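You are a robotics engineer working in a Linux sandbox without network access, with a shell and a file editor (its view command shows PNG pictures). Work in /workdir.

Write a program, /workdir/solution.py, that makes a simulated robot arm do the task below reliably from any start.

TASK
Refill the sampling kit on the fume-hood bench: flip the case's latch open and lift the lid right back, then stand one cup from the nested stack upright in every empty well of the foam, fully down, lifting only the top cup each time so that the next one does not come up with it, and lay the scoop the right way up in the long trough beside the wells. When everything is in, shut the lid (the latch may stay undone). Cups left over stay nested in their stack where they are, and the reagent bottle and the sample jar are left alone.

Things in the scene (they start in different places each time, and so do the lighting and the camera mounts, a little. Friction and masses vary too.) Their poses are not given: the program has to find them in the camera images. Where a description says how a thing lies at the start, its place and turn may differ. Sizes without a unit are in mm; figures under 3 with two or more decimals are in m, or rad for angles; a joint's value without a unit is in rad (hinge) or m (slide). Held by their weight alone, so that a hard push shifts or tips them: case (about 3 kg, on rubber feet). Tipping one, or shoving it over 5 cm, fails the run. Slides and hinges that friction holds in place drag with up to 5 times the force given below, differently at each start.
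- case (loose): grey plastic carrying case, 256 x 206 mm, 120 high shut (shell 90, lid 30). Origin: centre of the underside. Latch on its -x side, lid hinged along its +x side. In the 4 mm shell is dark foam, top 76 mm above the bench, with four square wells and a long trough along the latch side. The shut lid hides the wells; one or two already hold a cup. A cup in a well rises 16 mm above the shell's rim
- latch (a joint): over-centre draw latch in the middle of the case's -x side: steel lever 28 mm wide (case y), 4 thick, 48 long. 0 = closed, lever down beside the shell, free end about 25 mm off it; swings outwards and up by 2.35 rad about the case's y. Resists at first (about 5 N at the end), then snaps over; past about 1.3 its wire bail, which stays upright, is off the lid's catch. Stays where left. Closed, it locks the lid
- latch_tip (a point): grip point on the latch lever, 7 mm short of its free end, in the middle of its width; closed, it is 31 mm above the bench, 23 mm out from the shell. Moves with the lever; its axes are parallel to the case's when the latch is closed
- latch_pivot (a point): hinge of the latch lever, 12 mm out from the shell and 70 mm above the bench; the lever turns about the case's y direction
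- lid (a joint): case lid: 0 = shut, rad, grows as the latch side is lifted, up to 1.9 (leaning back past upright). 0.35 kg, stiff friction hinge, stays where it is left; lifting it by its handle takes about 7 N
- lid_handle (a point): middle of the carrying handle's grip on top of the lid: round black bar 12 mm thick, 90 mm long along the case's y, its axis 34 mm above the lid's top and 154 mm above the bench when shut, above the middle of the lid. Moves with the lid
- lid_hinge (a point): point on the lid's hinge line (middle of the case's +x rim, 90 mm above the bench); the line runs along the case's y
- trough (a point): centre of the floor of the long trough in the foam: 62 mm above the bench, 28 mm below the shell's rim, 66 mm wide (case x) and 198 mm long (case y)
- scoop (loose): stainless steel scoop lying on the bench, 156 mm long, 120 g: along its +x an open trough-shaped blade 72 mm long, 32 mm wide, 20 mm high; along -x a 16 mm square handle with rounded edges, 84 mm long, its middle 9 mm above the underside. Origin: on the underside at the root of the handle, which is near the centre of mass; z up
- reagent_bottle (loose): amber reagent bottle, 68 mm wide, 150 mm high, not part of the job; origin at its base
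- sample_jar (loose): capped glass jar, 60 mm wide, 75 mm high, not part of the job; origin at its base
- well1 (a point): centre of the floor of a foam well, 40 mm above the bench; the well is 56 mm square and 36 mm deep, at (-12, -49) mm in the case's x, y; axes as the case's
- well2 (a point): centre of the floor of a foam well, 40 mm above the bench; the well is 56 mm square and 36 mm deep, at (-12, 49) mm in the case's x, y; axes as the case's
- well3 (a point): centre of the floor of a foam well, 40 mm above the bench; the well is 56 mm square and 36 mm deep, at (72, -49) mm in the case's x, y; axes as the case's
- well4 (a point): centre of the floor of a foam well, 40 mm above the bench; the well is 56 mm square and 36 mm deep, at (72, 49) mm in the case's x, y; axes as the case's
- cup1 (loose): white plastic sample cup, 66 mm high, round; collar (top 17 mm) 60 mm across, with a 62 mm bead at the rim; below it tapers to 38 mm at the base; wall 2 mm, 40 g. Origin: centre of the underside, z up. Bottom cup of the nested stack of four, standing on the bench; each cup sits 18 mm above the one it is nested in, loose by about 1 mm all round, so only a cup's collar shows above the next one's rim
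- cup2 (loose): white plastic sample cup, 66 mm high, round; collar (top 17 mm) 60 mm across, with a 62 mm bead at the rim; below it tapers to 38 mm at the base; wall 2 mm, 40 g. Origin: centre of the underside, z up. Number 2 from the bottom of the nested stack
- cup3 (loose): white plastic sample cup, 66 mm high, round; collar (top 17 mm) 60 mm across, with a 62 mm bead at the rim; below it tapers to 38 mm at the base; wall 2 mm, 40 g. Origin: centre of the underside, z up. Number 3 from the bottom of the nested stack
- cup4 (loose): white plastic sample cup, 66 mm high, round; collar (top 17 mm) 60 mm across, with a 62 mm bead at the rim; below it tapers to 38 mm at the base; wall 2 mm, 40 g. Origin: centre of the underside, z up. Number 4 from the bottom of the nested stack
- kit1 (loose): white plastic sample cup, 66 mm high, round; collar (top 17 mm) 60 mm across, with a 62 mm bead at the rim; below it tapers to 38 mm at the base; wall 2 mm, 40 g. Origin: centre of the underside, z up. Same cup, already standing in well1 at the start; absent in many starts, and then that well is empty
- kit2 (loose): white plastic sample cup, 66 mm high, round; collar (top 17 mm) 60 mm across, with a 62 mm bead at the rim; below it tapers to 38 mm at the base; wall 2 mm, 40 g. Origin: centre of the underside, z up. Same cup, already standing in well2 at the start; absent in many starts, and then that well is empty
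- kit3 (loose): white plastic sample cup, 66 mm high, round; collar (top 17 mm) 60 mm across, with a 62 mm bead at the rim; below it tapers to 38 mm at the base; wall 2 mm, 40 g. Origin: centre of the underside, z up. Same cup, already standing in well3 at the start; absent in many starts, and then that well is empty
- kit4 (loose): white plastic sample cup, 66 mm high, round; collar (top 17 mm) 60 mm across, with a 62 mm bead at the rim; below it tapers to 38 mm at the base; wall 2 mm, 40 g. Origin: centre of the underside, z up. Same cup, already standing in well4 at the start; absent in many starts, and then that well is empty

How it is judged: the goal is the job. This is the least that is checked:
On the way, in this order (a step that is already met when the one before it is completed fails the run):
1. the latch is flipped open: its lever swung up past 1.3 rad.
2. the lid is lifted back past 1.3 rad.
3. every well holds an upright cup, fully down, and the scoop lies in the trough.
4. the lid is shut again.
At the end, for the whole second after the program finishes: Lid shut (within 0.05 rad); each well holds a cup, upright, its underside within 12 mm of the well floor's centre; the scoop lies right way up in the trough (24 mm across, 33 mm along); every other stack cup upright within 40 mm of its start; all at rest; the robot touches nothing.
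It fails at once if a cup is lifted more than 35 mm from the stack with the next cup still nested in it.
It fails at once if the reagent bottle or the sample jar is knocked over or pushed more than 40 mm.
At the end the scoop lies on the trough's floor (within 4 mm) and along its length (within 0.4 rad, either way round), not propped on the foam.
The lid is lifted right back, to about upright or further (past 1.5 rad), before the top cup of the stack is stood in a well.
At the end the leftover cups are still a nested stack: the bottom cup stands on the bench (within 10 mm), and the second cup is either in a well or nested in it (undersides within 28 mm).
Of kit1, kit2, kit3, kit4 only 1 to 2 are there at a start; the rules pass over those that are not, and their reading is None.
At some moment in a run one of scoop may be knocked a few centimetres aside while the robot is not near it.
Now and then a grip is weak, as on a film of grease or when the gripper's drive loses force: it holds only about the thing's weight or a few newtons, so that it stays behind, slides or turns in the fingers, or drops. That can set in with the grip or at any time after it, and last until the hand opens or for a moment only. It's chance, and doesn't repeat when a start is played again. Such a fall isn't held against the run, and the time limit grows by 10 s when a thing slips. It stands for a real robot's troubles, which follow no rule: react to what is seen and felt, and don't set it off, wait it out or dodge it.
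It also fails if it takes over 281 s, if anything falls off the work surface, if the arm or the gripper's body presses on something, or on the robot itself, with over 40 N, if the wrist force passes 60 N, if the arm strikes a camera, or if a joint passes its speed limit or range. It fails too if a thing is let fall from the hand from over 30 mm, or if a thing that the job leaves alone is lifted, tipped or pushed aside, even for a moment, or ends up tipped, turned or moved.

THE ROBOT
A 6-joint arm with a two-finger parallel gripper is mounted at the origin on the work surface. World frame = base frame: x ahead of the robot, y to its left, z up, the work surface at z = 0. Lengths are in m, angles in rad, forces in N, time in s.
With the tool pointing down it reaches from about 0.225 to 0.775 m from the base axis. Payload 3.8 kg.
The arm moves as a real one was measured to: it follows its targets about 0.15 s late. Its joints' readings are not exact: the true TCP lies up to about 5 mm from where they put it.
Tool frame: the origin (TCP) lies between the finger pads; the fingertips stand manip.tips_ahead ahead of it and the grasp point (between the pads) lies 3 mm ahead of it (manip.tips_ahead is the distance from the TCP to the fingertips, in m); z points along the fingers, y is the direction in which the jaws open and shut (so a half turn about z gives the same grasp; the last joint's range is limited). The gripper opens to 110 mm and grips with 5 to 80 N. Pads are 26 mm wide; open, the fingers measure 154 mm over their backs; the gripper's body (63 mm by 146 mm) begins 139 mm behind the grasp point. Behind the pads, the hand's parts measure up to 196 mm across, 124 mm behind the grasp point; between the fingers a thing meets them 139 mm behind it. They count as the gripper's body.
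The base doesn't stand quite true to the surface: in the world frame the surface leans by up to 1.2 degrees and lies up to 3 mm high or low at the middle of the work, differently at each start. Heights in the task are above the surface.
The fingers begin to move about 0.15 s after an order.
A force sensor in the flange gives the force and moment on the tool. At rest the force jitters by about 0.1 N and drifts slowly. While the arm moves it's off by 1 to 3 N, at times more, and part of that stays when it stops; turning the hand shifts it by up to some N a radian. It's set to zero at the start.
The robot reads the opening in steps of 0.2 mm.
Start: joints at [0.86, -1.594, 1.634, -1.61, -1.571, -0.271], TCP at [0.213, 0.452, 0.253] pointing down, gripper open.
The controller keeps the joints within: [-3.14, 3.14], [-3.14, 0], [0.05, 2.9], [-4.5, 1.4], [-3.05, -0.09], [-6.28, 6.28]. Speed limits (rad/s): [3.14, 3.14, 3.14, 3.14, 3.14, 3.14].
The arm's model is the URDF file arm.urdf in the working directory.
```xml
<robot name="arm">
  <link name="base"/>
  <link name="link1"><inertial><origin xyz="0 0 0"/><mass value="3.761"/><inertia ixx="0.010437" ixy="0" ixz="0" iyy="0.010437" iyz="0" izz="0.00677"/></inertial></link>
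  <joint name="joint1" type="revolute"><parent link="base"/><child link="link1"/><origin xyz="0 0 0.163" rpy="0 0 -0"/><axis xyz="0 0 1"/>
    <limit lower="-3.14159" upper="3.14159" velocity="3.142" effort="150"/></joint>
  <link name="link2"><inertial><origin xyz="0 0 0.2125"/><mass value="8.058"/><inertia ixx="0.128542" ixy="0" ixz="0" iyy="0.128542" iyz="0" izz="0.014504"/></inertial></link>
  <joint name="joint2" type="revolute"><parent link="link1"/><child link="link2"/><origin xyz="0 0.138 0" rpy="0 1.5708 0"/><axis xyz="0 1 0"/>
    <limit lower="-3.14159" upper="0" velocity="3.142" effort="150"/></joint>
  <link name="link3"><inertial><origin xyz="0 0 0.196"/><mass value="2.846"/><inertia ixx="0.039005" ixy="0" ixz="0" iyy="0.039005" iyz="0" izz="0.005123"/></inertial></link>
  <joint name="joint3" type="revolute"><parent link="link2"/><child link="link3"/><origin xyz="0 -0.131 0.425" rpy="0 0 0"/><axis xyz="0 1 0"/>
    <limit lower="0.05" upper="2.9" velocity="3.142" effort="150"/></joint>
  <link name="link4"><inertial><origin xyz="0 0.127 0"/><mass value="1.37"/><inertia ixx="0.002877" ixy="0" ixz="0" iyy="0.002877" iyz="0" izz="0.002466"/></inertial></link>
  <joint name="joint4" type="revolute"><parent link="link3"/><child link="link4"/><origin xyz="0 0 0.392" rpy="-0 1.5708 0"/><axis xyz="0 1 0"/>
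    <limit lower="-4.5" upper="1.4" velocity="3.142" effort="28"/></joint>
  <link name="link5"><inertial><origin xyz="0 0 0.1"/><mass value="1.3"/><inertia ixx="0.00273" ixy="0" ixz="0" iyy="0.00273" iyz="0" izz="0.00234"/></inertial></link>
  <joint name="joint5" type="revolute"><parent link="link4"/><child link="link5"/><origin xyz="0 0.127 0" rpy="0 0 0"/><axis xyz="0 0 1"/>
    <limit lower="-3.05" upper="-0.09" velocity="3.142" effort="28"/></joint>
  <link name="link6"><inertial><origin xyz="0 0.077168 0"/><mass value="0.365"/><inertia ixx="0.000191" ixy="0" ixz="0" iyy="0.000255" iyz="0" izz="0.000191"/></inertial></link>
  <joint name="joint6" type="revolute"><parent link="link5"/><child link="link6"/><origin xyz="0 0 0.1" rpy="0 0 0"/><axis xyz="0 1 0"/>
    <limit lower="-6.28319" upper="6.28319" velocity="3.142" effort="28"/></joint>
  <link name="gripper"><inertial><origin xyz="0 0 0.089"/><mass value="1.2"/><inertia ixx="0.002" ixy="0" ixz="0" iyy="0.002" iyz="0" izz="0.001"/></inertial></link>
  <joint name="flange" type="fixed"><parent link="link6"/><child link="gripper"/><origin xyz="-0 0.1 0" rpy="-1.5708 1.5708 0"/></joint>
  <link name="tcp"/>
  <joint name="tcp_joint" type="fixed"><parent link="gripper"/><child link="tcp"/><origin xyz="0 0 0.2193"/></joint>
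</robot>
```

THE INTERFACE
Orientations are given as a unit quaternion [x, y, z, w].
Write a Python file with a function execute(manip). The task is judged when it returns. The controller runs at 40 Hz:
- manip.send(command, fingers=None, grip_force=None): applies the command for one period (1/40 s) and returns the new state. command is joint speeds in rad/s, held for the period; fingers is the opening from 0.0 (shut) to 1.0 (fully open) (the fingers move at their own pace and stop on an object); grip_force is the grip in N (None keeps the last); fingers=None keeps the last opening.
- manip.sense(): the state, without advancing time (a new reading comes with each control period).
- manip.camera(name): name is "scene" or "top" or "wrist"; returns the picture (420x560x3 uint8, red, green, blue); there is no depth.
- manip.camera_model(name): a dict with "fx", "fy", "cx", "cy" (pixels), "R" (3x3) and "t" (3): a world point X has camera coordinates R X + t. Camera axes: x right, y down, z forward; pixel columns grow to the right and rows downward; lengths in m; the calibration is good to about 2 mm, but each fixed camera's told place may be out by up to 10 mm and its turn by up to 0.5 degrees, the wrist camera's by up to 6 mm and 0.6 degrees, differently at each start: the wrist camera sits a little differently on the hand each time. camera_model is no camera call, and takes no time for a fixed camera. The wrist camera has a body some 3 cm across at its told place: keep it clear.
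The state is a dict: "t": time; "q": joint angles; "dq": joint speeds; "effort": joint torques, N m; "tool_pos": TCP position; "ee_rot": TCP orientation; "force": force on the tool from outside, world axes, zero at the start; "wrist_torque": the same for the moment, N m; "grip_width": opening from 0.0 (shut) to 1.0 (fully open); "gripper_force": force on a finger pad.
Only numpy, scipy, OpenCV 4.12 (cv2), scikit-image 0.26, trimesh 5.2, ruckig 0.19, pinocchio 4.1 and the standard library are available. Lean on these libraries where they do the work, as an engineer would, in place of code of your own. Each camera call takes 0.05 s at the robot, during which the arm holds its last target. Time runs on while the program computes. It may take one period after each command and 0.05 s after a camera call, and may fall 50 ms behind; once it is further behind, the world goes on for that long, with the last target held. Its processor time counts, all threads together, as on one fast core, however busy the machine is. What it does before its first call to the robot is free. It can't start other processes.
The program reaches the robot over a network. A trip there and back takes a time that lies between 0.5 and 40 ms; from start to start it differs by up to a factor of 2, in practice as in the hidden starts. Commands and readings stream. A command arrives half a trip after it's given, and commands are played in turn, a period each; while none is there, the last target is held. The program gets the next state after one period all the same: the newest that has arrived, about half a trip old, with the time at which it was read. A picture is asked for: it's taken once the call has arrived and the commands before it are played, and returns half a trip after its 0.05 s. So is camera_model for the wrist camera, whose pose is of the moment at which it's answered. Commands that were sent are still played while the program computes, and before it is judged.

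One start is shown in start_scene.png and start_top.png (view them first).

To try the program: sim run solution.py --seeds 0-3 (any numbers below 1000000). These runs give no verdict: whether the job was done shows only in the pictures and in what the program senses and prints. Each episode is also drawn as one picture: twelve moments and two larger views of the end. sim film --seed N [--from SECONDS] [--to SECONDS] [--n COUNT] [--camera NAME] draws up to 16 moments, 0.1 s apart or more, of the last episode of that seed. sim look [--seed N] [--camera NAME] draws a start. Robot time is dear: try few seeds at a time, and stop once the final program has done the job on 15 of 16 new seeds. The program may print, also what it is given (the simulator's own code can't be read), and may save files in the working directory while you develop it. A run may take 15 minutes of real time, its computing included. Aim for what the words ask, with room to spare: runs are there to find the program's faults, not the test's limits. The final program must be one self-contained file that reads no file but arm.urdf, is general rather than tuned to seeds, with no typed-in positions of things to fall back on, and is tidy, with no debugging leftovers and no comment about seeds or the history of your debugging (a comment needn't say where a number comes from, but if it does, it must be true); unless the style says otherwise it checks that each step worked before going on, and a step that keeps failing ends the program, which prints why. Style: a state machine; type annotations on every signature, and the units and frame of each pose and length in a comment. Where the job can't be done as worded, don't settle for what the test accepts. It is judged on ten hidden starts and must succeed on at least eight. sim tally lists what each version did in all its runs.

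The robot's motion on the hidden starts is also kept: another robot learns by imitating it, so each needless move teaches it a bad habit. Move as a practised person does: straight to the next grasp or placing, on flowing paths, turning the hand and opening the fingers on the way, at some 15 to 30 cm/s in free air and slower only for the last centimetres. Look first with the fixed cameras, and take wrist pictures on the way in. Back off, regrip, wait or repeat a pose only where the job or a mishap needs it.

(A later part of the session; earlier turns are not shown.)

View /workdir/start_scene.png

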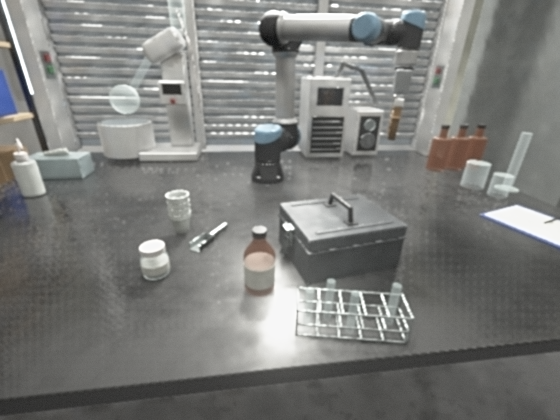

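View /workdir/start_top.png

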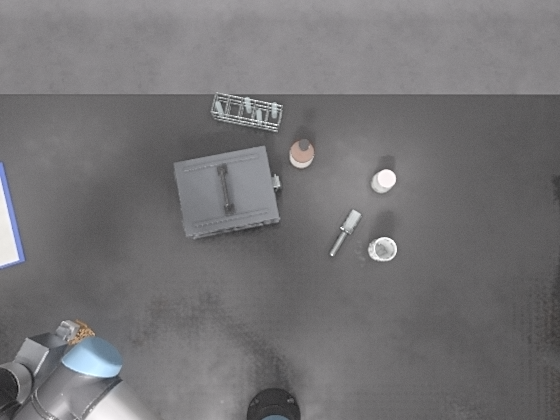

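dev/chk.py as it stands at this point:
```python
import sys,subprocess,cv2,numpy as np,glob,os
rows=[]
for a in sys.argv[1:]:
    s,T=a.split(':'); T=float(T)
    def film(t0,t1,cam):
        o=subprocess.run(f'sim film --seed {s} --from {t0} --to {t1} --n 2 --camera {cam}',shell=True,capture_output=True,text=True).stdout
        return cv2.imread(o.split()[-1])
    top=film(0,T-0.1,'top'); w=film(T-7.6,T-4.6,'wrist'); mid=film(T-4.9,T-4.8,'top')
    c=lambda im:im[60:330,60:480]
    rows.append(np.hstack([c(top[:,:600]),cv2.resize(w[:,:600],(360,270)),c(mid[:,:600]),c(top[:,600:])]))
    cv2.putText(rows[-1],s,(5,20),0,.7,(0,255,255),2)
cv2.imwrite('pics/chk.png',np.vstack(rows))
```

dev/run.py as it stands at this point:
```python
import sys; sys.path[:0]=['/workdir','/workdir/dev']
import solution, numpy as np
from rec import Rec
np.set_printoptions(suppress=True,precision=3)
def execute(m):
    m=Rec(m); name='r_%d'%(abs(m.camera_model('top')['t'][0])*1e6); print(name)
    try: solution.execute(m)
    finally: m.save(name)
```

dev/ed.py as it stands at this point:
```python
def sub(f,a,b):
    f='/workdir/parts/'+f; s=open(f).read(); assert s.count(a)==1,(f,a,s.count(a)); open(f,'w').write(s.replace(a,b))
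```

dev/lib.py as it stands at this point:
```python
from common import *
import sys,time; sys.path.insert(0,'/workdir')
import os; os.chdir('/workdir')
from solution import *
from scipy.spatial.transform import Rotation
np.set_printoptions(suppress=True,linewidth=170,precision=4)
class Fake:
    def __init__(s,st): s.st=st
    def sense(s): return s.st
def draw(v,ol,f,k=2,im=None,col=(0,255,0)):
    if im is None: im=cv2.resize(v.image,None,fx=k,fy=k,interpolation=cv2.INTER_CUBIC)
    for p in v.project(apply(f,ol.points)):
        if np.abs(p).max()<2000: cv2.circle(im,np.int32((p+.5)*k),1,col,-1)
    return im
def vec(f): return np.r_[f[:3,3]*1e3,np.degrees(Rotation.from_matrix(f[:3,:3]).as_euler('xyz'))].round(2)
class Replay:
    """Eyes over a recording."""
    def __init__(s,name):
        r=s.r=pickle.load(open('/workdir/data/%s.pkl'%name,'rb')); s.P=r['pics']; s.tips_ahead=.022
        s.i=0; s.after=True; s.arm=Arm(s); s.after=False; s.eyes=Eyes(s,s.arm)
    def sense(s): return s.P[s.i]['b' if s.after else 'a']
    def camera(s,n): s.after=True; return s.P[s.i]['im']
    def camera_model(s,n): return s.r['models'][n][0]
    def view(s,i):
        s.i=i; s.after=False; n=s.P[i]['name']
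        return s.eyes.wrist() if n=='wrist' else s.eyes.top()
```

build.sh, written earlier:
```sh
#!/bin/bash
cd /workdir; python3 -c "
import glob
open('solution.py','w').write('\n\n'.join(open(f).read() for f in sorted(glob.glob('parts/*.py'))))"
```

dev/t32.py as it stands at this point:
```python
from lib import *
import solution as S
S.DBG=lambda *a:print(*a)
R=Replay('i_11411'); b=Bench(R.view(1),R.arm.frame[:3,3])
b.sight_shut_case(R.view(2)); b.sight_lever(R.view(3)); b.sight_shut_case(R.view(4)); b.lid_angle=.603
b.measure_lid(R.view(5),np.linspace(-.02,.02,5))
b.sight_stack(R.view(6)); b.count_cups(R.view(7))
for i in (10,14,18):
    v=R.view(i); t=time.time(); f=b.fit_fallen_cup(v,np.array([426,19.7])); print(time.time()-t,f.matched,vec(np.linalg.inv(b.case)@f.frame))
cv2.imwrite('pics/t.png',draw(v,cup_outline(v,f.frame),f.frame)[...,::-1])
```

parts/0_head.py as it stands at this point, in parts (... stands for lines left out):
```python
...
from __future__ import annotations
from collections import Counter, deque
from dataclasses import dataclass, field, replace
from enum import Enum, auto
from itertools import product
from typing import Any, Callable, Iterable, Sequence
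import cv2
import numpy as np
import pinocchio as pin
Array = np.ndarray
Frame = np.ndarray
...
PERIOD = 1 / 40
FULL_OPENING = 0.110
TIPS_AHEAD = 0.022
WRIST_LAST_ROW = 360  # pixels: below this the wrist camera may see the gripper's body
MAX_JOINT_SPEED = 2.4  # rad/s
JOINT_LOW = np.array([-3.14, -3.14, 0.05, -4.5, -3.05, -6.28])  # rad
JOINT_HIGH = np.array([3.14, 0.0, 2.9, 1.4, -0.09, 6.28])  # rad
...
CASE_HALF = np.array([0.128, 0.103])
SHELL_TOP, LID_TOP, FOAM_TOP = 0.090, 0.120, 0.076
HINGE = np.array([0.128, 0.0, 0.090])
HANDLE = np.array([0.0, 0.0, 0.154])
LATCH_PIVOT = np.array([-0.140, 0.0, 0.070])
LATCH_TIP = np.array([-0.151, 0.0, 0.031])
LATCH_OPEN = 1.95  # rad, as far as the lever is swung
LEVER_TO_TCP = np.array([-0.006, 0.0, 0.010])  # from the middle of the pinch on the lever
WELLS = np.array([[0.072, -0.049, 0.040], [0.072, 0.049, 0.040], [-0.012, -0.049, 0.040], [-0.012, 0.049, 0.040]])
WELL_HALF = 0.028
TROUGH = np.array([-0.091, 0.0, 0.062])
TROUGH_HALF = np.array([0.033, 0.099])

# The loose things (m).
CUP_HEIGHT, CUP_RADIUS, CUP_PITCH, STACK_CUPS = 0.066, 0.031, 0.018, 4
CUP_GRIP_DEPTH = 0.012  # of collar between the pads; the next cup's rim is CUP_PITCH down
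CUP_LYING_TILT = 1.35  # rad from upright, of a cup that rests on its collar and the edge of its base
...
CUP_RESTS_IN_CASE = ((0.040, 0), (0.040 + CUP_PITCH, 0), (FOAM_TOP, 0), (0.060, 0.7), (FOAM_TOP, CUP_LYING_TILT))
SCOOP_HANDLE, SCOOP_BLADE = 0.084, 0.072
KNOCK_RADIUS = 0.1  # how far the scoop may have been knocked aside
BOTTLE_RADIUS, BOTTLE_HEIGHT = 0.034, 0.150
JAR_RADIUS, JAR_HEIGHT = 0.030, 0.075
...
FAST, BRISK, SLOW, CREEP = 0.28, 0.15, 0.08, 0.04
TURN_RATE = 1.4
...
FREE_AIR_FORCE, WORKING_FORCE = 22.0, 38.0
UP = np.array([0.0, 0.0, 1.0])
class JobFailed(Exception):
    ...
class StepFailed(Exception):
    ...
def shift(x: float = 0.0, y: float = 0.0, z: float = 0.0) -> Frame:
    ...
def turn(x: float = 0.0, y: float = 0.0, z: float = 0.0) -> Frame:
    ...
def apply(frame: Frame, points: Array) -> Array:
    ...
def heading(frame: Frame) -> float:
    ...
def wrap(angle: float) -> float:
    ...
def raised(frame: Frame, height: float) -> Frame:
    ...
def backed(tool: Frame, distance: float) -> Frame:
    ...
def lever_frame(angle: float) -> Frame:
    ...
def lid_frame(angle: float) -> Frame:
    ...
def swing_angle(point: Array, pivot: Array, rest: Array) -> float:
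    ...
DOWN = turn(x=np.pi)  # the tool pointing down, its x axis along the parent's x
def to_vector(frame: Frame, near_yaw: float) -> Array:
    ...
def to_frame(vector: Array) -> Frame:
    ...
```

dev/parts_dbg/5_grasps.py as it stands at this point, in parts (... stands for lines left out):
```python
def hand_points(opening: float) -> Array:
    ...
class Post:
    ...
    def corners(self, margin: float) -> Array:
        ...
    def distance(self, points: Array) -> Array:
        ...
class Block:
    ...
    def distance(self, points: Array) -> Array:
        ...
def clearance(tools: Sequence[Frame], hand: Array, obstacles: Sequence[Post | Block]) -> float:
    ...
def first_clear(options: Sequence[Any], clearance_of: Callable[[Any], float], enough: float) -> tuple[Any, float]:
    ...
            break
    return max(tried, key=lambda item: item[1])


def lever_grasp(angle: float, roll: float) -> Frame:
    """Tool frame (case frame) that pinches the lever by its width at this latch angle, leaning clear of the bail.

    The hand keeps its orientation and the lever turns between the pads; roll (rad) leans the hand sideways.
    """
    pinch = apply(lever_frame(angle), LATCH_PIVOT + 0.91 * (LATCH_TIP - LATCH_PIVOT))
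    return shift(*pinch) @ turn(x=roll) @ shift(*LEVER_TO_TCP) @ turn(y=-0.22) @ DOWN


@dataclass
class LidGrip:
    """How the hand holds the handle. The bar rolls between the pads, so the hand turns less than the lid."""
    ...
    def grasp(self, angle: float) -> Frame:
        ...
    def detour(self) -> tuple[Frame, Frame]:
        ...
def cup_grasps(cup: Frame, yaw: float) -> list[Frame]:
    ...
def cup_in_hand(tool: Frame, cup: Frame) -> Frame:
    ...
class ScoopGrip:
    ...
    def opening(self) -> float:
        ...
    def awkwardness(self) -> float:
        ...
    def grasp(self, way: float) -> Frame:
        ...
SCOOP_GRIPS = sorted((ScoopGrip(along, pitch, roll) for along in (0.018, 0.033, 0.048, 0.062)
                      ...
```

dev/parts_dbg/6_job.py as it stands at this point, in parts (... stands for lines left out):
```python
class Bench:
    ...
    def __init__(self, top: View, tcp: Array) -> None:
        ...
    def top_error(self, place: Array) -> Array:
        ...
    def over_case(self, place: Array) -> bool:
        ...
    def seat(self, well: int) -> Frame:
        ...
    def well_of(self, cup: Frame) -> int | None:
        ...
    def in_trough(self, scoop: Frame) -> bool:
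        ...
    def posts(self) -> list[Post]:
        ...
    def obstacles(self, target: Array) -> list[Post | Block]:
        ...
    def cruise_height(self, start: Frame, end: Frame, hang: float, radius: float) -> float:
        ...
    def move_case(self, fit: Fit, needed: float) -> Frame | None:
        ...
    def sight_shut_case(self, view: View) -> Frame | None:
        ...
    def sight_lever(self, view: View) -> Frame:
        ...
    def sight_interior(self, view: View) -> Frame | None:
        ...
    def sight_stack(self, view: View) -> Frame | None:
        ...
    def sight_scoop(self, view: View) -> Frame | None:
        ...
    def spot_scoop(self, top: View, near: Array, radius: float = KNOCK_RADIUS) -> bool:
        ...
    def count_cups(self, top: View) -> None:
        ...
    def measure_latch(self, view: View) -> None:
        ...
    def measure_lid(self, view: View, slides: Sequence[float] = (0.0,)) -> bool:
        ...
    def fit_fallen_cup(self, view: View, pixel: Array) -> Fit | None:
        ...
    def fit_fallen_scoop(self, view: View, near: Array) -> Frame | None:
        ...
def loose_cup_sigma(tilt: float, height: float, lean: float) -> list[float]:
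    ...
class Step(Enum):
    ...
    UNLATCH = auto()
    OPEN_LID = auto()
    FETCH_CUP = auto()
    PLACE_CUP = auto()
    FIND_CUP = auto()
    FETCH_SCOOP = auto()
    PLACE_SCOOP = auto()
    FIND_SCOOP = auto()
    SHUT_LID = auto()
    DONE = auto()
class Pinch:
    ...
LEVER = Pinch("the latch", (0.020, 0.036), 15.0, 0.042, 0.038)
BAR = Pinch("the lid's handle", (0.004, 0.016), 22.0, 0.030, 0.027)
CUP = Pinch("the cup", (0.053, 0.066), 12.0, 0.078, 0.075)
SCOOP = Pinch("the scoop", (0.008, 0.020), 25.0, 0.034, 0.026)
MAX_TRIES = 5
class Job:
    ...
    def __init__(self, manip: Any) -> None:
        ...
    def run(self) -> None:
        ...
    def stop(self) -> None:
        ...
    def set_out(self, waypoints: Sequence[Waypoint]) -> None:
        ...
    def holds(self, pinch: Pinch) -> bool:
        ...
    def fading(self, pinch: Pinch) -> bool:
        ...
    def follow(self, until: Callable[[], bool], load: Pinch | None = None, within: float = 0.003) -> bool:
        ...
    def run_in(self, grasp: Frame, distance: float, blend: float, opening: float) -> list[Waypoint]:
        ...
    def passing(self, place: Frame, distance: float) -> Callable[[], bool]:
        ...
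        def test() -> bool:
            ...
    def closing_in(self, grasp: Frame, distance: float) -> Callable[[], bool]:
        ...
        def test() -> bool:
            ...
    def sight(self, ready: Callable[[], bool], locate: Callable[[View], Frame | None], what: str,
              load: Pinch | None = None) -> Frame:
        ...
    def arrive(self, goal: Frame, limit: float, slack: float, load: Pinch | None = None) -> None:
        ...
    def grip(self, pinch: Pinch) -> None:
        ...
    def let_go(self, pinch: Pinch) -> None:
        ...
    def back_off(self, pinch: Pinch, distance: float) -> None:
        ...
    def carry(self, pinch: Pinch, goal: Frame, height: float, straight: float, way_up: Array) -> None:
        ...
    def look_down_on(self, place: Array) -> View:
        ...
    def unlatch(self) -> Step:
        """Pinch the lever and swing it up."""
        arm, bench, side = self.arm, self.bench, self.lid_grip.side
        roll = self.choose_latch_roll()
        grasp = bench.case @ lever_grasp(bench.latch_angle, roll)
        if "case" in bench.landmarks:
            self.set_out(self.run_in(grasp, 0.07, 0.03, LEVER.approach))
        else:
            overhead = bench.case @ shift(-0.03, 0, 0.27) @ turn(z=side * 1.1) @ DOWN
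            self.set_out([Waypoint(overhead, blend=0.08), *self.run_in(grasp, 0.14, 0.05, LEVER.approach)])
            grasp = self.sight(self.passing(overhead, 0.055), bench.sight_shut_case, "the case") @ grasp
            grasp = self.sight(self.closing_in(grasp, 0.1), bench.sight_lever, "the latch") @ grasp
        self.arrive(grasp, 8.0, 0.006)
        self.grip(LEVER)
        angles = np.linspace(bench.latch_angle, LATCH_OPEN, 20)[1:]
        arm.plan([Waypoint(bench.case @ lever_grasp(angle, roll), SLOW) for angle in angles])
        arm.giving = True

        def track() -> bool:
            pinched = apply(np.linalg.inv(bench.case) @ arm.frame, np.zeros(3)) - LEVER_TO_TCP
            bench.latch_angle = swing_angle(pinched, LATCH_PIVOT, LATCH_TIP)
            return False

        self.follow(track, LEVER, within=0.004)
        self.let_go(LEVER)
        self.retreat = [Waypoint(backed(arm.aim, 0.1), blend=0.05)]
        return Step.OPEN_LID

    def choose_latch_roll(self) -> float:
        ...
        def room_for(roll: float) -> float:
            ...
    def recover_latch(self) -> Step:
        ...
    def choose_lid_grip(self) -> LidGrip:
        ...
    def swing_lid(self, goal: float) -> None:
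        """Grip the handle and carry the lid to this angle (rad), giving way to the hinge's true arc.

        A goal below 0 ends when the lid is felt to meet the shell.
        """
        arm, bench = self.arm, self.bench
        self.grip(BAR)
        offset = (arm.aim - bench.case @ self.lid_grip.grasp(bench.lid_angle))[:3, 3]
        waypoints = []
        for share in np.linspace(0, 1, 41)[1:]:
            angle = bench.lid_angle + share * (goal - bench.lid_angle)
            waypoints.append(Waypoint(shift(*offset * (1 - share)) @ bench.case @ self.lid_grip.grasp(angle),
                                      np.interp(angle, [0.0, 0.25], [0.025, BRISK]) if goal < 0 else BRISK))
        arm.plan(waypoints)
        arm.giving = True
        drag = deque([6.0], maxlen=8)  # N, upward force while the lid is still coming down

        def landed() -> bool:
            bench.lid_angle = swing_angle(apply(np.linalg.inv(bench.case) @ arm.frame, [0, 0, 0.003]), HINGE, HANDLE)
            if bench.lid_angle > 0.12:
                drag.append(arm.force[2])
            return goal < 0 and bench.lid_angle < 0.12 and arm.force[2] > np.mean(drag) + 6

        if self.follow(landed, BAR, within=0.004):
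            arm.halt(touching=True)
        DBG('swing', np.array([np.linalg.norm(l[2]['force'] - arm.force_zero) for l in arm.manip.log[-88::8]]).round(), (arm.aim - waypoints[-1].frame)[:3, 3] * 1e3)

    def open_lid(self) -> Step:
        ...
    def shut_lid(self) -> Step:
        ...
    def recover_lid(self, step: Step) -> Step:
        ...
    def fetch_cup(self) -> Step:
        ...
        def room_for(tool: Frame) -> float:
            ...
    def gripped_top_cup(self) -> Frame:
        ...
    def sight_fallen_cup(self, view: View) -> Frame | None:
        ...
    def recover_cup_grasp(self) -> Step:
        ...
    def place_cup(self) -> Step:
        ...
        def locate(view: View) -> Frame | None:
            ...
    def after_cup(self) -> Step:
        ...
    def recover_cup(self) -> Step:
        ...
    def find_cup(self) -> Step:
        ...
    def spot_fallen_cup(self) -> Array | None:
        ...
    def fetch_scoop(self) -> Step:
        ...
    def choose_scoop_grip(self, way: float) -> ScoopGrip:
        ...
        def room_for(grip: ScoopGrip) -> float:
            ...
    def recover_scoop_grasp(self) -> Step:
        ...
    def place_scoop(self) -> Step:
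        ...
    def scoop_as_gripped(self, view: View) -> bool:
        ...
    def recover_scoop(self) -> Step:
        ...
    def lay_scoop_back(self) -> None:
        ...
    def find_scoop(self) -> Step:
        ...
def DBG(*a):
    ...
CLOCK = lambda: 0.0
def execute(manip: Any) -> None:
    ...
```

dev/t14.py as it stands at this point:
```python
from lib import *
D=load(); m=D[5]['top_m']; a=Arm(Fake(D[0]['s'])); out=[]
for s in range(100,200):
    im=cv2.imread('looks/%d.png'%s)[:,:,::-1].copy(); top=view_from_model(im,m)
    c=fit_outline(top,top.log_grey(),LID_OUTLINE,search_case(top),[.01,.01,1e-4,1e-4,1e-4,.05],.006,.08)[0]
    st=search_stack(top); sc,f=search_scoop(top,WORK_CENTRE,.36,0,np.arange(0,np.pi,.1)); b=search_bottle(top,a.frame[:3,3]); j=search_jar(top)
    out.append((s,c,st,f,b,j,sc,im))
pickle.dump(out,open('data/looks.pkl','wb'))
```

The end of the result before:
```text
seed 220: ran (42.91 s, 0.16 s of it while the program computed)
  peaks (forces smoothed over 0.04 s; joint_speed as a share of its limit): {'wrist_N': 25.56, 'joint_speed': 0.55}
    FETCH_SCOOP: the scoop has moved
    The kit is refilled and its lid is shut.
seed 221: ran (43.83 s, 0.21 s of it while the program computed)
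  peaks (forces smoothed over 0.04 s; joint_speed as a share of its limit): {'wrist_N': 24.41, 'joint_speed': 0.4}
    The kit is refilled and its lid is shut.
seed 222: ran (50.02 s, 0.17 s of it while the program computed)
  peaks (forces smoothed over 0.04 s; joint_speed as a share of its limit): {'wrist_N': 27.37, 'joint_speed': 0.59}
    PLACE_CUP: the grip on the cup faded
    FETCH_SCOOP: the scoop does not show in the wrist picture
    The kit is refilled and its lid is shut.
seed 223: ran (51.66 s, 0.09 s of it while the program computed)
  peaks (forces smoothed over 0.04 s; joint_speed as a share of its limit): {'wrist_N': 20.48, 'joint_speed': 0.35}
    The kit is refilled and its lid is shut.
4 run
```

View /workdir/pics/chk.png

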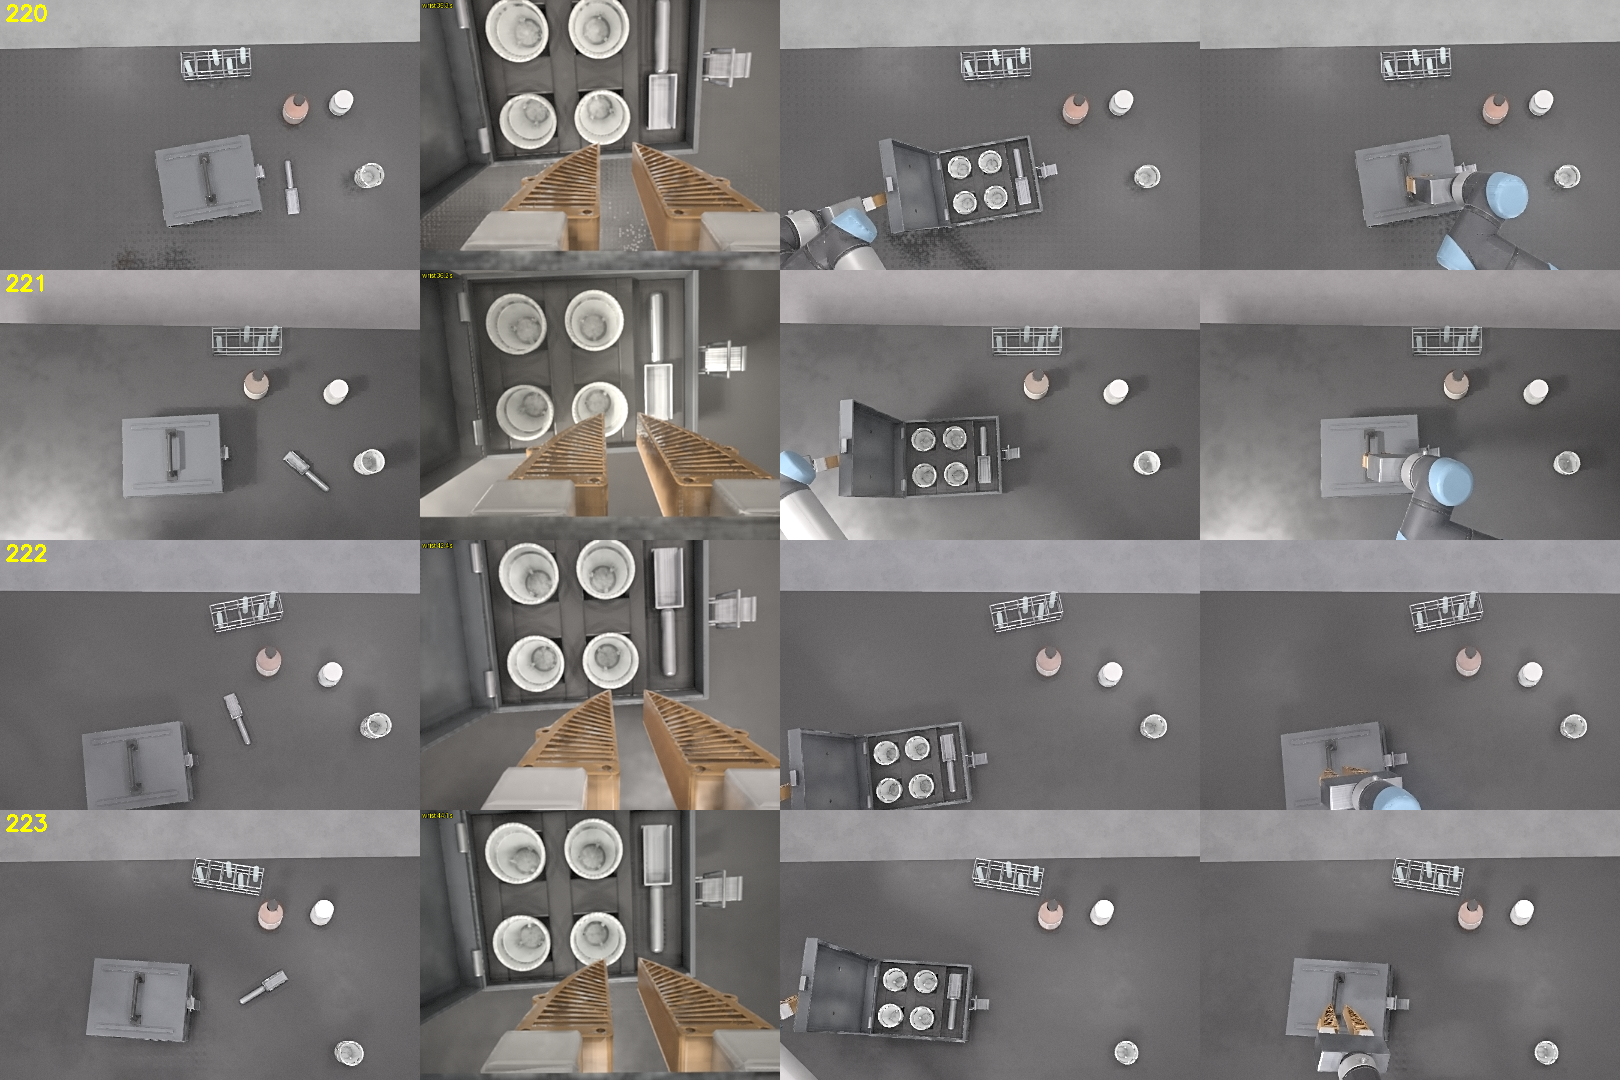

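```bash
cd /workdir; a=$(sim film --seed 222 --from 25 --to 37 --n 12 --camera wrist | awk '{print $2}'); b=$(sim film --seed 220 --from 22 --to 31 --n 12 --camera wrist| awk '{print $2}'); python3 -c "
import cv2,numpy as np
cv2.imwrite('pics/t.png',np.vstack([cv2.imread('$a'),cv2.imread('$b')]))"; sim run solution.py --seeds 224-227 | tee /tmp/o.txt | grep -v "drawn\|printed"; python3 dev/chk.py $(grep -oP '^seed \K\d+: ran \([\d.]+' /tmp/o.txt | sed 's/ ran (//')
```

View /workdir/pics/t.png

View /workdir/pics/chk.png

```text
seed 224: ran (50.06 s, 0.12 s of it while the program computed)
  peaks (forces smoothed over 0.04 s; joint_speed as a share of its limit): {'wrist_N': 21.73, 'joint_speed': 0.52}
    The kit is refilled and its lid is shut.
seed 225: ran (53.74 s, 0.11 s of it while the program computed)
  peaks (forces smoothed over 0.04 s; joint_speed as a share of its limit): {'wrist_N': 19.76, 'joint_speed': 0.36}
    The kit is refilled and its lid is shut.
seed 226: ran (46.93 s)
  peaks (forces smoothed over 0.04 s; joint_speed as a share of its limit): {'wrist_N': 25.97, 'joint_speed': 0.57}
    The kit is refilled and its lid is shut.
seed 227: ran (47.11 s, 0.33 s of it while the program computed)
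  peaks (forces smoothed over 0.04 s; joint_speed as a share of its limit): {'wrist_N': 21.51, 'joint_speed': 0.59}
    PLACE_SCOOP: the grip on the scoop faded
    The kit is refilled and its lid is shut.
4 run
```

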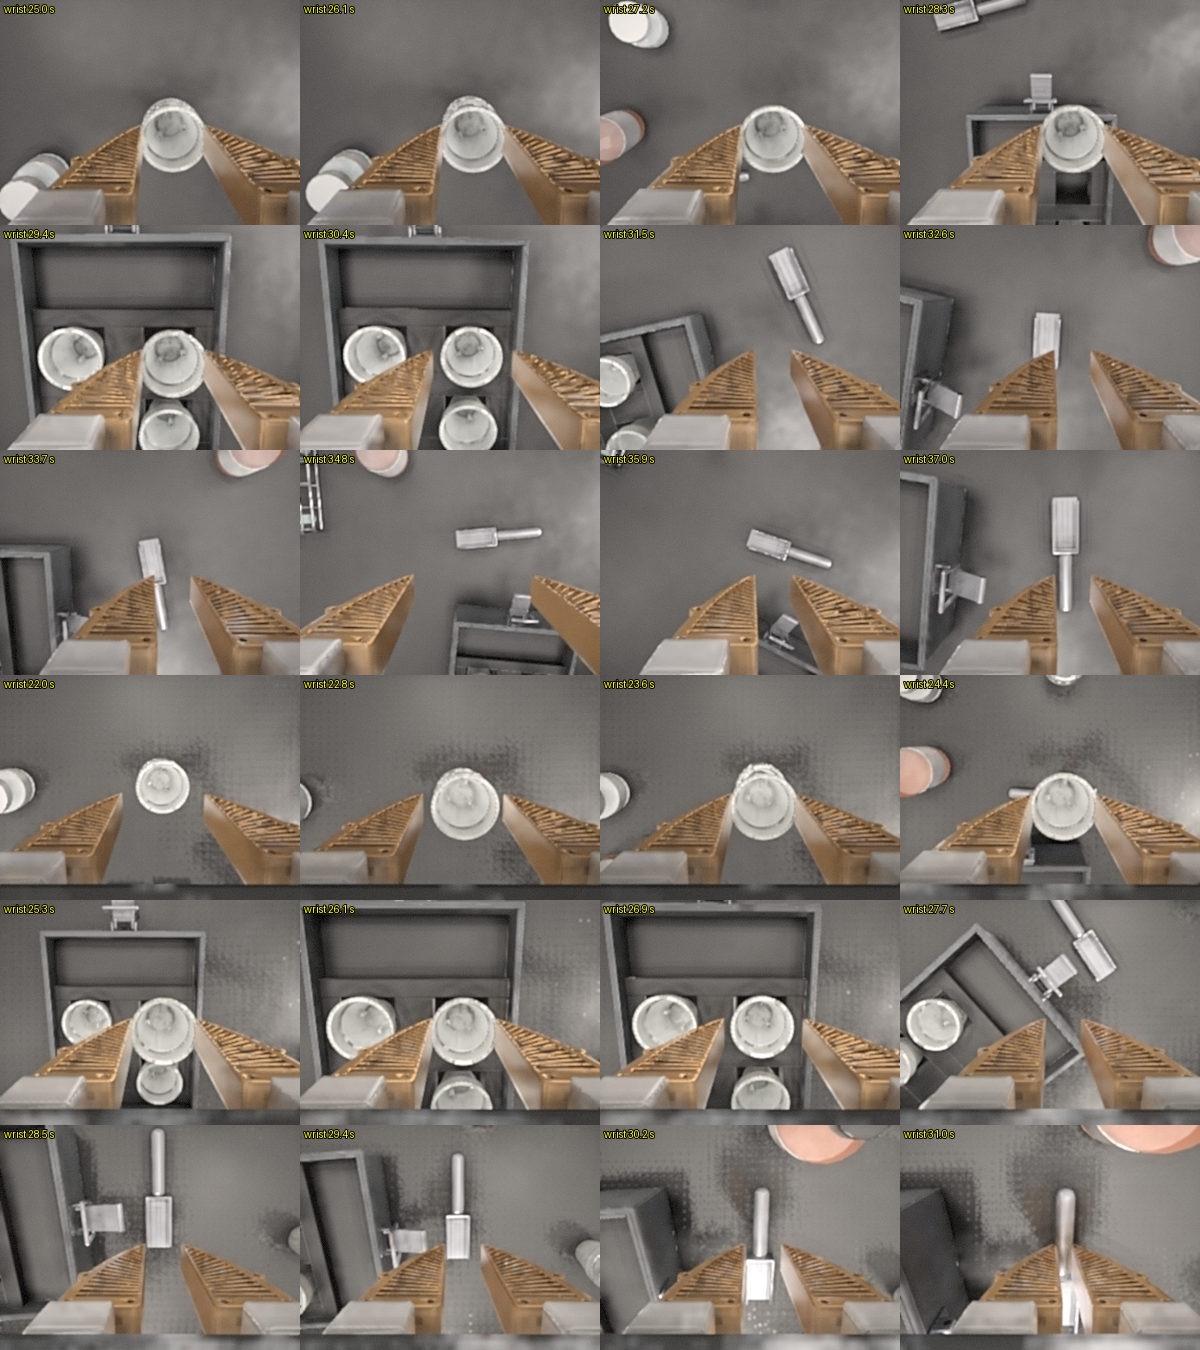

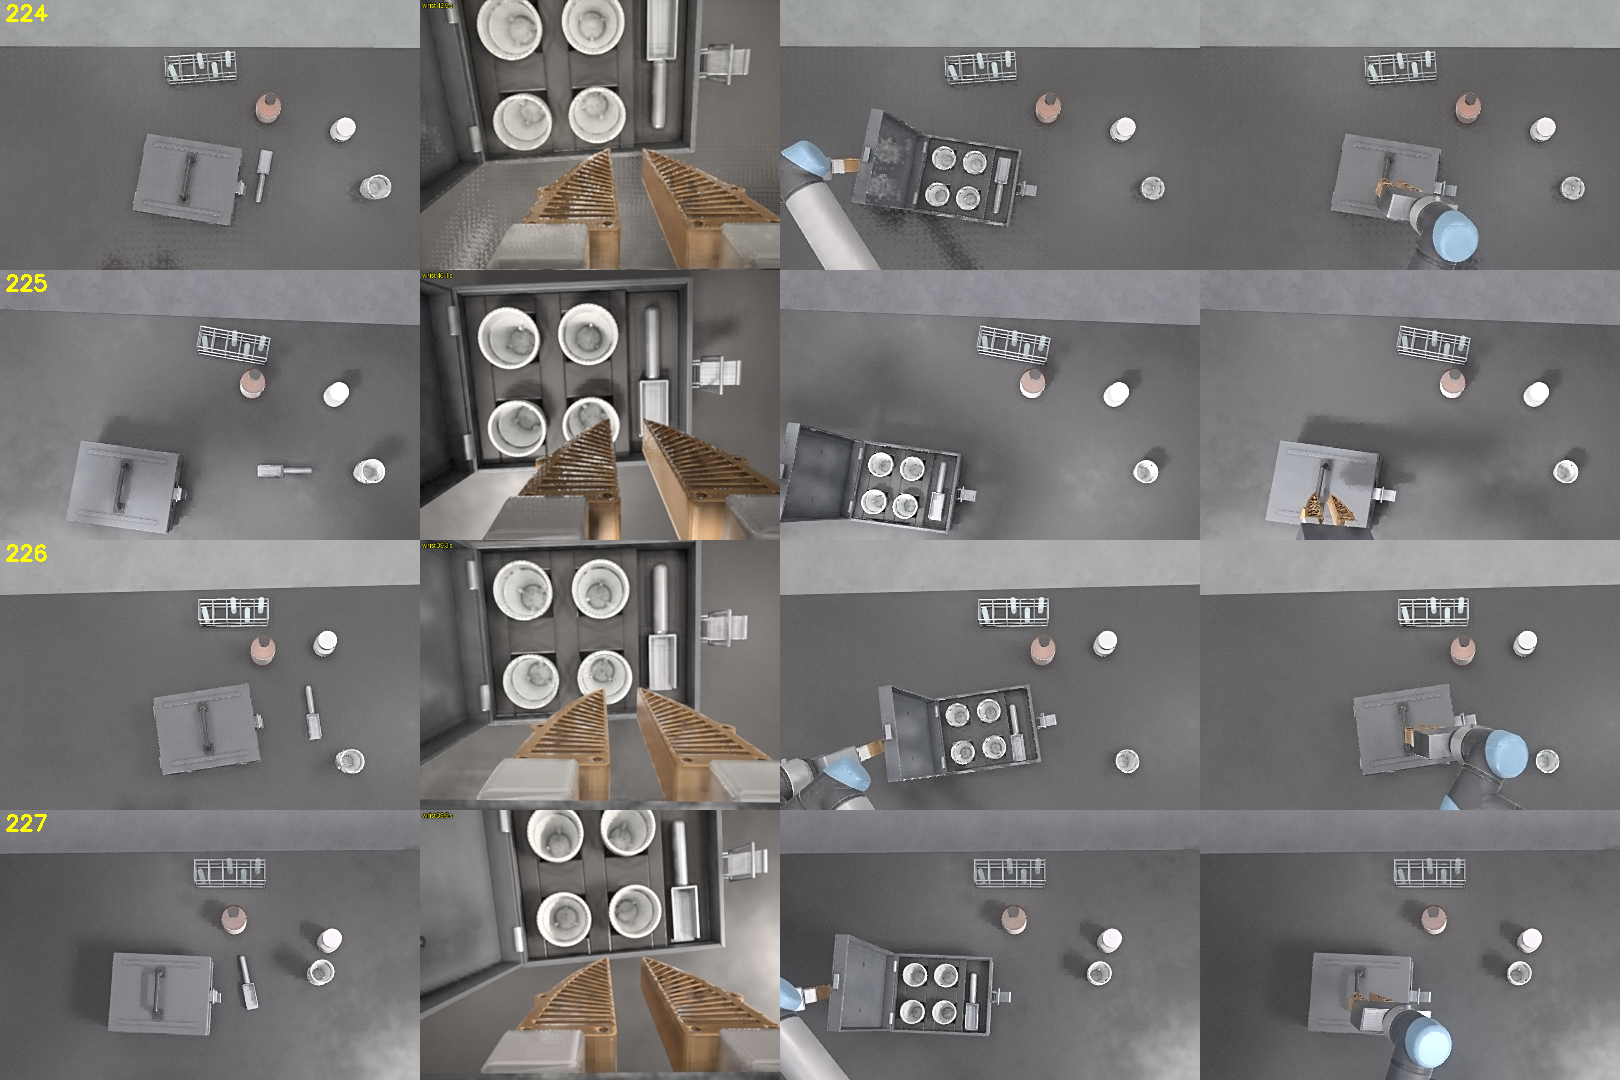

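```bash
cd /workdir; sim run solution.py --seeds 228-231 | tee /tmp/o.txt | grep -v "drawn\|printed"; python3 dev/chk.py $(grep -oP '^seed \K\d+: ran \([\d.]+' /tmp/o.txt | sed 's/ ran (//')
```

View /workdir/pics/chk.png

```text
seed 228: ran (54.48 s, 0.12 s of it while the program computed)
  peaks (forces smoothed over 0.04 s; joint_speed as a share of its limit): {'wrist_N': 19.78, 'joint_speed': 0.58}
    PLACE_CUP: the grip on the cup faded
    PLACE_CUP: the grip on the cup faded
    The kit is refilled and its lid is shut.
seed 229: ran (55.33 s, 0.2 s of it while the program computed)
  peaks (forces smoothed over 0.04 s; joint_speed as a share of its limit): {'wrist_N': 27.14, 'joint_speed': 0.49}
    The kit is refilled and its lid is shut.
seed 230: ran (18.68 s, 0.23 s of it while the program computed)
  peaks (forces smoothed over 0.04 s; joint_speed as a share of its limit): {'wrist_N': 11.96, 'joint_speed': 0.28}
    UNLATCH: the latch slipped
    UNLATCH: the fingers closed to 2 mm on the latch
    UNLATCH: the fingers closed to 2 mm on the latch
    UNLATCH: the fingers closed to 2 mm on the latch
    UNLATCH: the fingers closed to 2 mm on the latch
    Stopped: UNLATCH failed 5 times, the last because the fingers closed to 2 mm on the latch
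seed 231: ran (49.94 s, 0.27 s of it while the program computed)
  peaks (forces smoothed over 0.04 s; joint_speed as a share of its limit): {'wrist_N': 17.17, 'joint_speed': 0.38}
    PLACE_SCOOP: the grip on the scoop faded
    The kit is refilled and its lid is shut.
4 run
```

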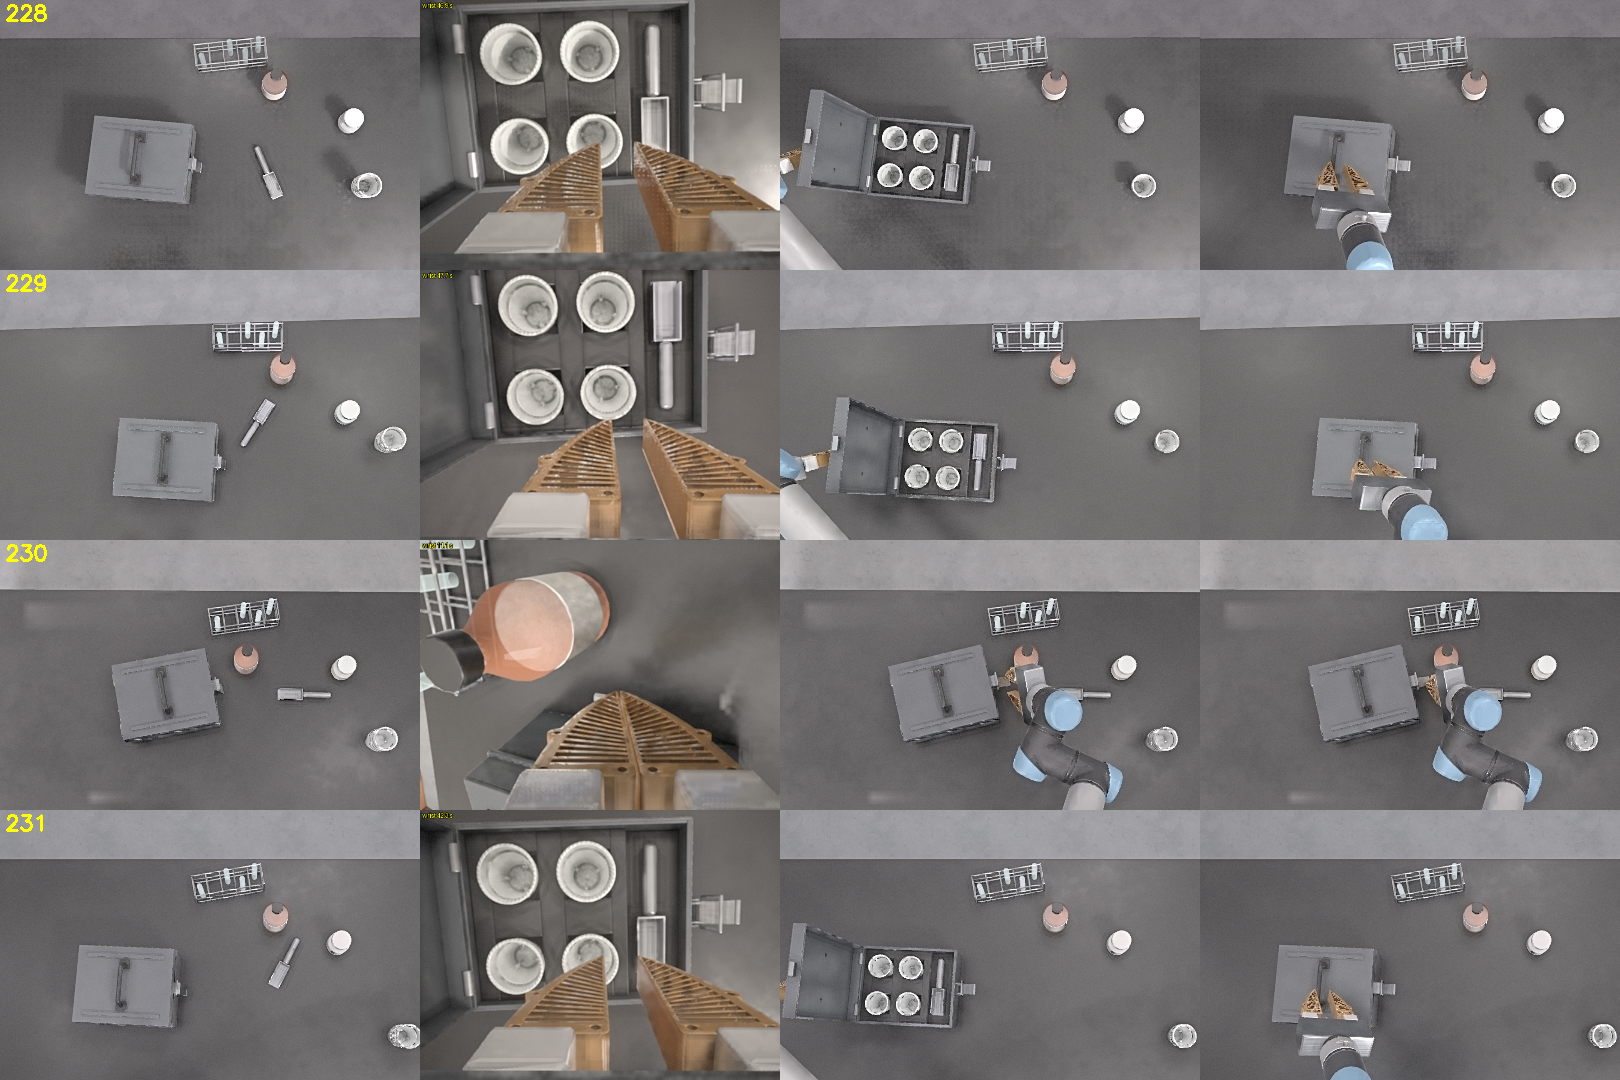

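```bash
cd /workdir; sim film --seed 230 --from 4.2 --to 9.2 --n 16 --camera wrist | awk '{print $2}' | xargs -I{} cp {} pics/t.png; sim run dev/run.py --seeds 230
```

View /workdir/pics/t.png

```text
seed 230: ran (53.48 s, 0.35 s of it while the program computed)
  peaks (forces smoothed over 0.04 s; joint_speed as a share of its limit): {'wrist_N': 24.74, 'joint_speed': 0.37}
  printed:
    r_18472
    The kit is refilled and its lid is shut.
seed 230 drawn, picture: /workdir/pics/film_105_230.png
1 run
```

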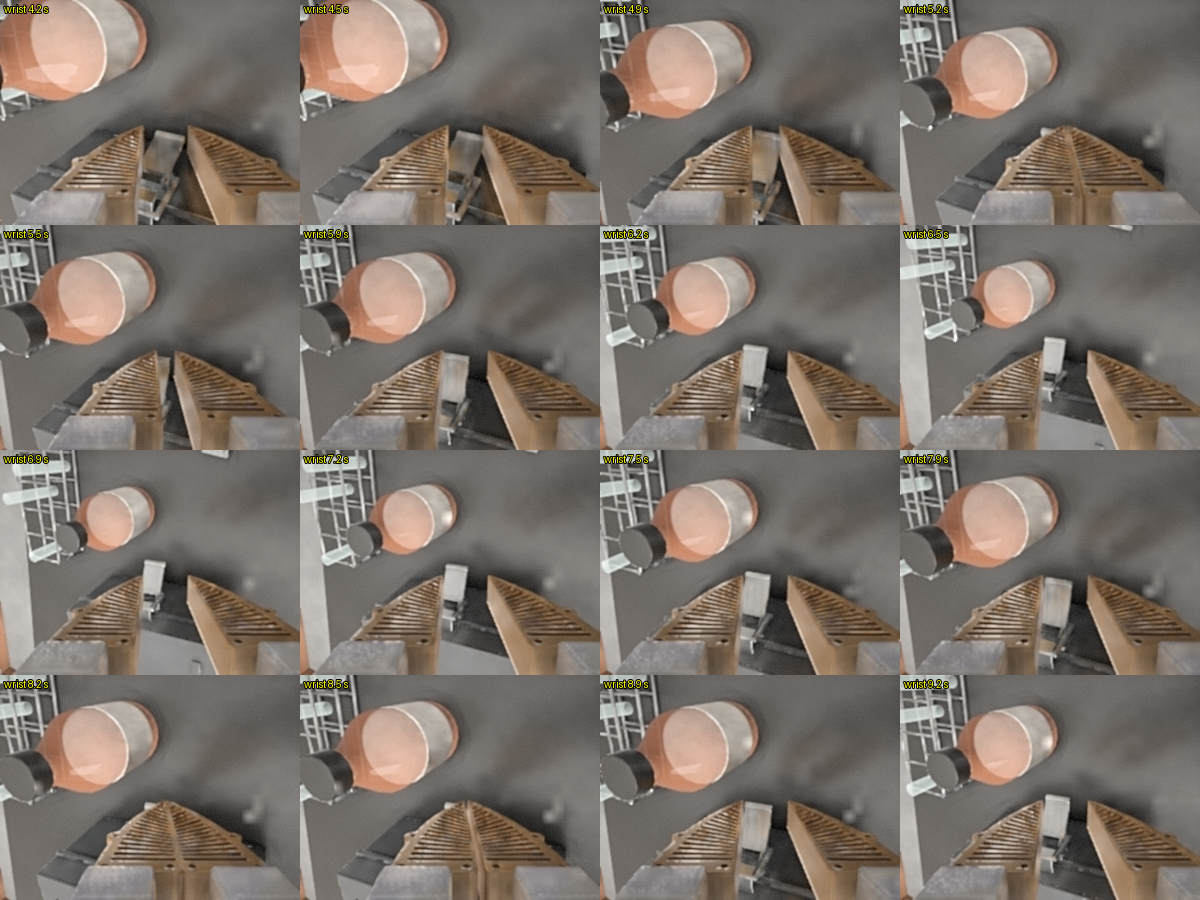

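```bash
cd /workdir/dev; python3 - <<'E'
from ed import sub
sub('0_head.py','''LEVER_TO_TCP = np.array([-0.006, 0.0, 0.010])  # from the middle of the pinch on the lever
''','''LEVER_PINCH = LATCH_PIVOT + 0.91 * (LATCH_TIP - LATCH_PIVOT)  # where the closed lever is pinched
''')
sub('5_grasps.py','''    The hand keeps its orientation and the lever turns between the pads; roll (rad) leans the hand sideways.
    """
    pinch = apply(lever_frame(angle), LATCH_PIVOT + 0.91 * (LATCH_TIP - LATCH_PIVOT))
    return shift(*pinch) @ turn(x=roll) @ shift(*LEVER_TO_TCP) @ turn(y=-0.22) @ DOWN''','''    The hand keeps its orientation and the lever turns between the pads. roll (rad) leans the hand sideways;
    it then goes deeper, so that its upper finger still reaches well past the lever's edge.
    """
    tcp = shift(-0.006, 0, 0.010 - 0.02 * abs(np.sin(roll)))
    return shift(*apply(lever_frame(angle), LEVER_PINCH)) @ turn(x=roll) @ tcp @ turn(y=-0.22) @ DOWN''')
sub('6_job.py','''        arm.giving = True

        def track() -> bool:
            pinched = apply(np.linalg.inv(bench.case) @ arm.frame, np.zeros(3)) - LEVER_TO_TCP
''','''        arm.giving = True
        pinch = apply(np.linalg.inv(lever_grasp(0, roll)), LEVER_PINCH)  # m, tool frame

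        def track() -> bool:
            pinched = apply(np.linalg.inv(bench.case) @ arm.frame, pinch)
''')
E
../build.sh; cat > t47.py <<'E'
from lib import *
from collections import Counter
O=pickle.load(open('data/looks.pkl','rb')); C=Counter()
for s,c,st,f,b,j,sc,im in O:
    J=Job.__new__(Job); B=J.bench=Bench.__new__(Bench); B.case=c;B.stack=shift(st[0],st[1],.12);B.bottle=b;B.jar=j;B.landmarks={};B.filled=None
    try: r=J.choose_latch_roll()
    except JobFailed: r='x'
    C[r]+=1
    if r!=0: print(s,r)
print(C)
for r in (0,.3,.42): print(r,apply(lever_grasp(0,r),hand_points(.042))[:,2].min(), apply(lever_grasp(0,r),hand_points(.042))[:,0].max())
E
python3 t47.py; cd ..
echo '{"i_18472":[["unlatch",1,0.8,0.3,10]],"i_21696":[]}' > dev/faults.json; sim run dev/inj.py --seeds 230,129 | grep -v drawn; cd dev; python3 - <<'E'
import pickle,numpy as np
for n in ('i_18472','i_21696'):
    d=pickle.load(open('../data/%s.pkl'%n,'rb'))
    print(n,[(round(l[2]['t'],1),round(l[2]['grip_width']*110),int(np.linalg.norm(l[2]['force']))) for l in d['log'][::6] if 4.2<l[2]['t']<10.5])
E
```

```text
129 -0.42
176 -0.3
Counter({0: 98, -0.42: 1, -0.3: 1})
0 0.020203271014675377 -0.13852228145092302
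0.3 0.007807829859804591 -0.13852228145092302
0.42 0.003806241465256717 -0.13852228145092302
seed 230: ran (19.12 s, 0.33 s of it while the program computed)
  peaks (forces smoothed over 0.04 s; joint_speed as a share of its limit): {'wrist_N': 10.81, 'joint_speed': 0.28}
  printed:
    i_18472
    INJECT ['unlatch', 1, 0.8, 0.3, 10] 4.8917 [0.639 0.011 0.044]
    UNLATCH: the latch slipped
    UNLATCH: the fingers closed to 2 mm on the latch
    UNLATCH: the fingers closed to 2 mm on the latch
    UNLATCH: the fingers closed to 2 mm on the latch
    UNLATCH: the fingers closed to 2 mm on the latch
    Stopped: UNLATCH failed 5 times, the last because the fingers closed to 2 mm on the latch
seed 129: ran (41.46 s, 0.18 s of it while the program computed)
  peaks (forces smoothed over 0.04 s; joint_speed as a share of its limit): {'wrist_N': 23.01, 'joint_speed': 0.57}
  printed:
    i_21696
    The kit is refilled and its lid is shut.
2 run
i_18472 [(4.2, 42, 2), (4.4, 31, 6), (4.5, 31, 5), (4.7, 30, 4), (4.8, 28, 10), (5.0, 26, 12), (5.1, 35, 2), (5.3, 37, 5), (5.4, 14, 7), (5.6, 1, 8), (5.7, 0, 9), (5.9, 26, 3), (6.0, 41, 3), (6.2, 42, 3), (6.3, 42, 2), (6.5, 42, 3), (6.6, 42, 3), (6.8, 42, 3), (7.0, 42, 2), (7.1, 42, 2), (7.3, 42, 3), (7.4, 42, 3), (7.6, 42, 2), (7.7, 42, 3), (7.9, 42, 3), (8.0, 42, 3), (8.2, 16, 3), (8.3, 1, 6), (8.5, 0, 6), (8.6, 0, 6), (8.8, 36, 3), (8.9, 42, 3), (9.1, 42, 3), (9.2, 42, 3), (9.4, 42, 4), (9.5, 42, 3), (9.7, 42, 2), (9.8, 42, 4), (10.1, 42, 2), (10.2, 42, 4), (10.4, 42, 2)]
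i_21696 [(4.3, 42, 4), (4.5, 33, 15), (4.7, 32, 5), (4.8, 32, 4), (5.0, 29, 6), (5.1, 27, 11), (5.2, 25, 9), (5.4, 24, 7), (5.5, 23, 8), (5.7, 24, 8), (5.8, 25, 7), (6.0, 32, 5), (6.2, 38, 4), (6.3, 38, 4), (6.5, 38, 5), (6.6, 38, 4), (6.8, 38, 4), (6.9, 38, 5), (7.0, 38, 4), (7.2, 38, 3), (7.3, 38, 3), (7.5, 38, 2), (7.7, 38, 2), (7.9, 38, 2), (8.0, 38, 2), (8.2, 38, 2), (8.3, 38, 3), (8.5, 35, 2), (8.6, 9, 10), (8.8, 9, 6), (8.9, 9, 13), (9.1, 9, 11), (9.2, 9, 10), (9.4, 9, 10), (9.5, 9, 10), (9.7, 9, 12), (9.8, 9, 12), (10.0, 9, 13), (10.1, 9, 13), (10.3, 9, 14), (10.4, 9, 14)]
```

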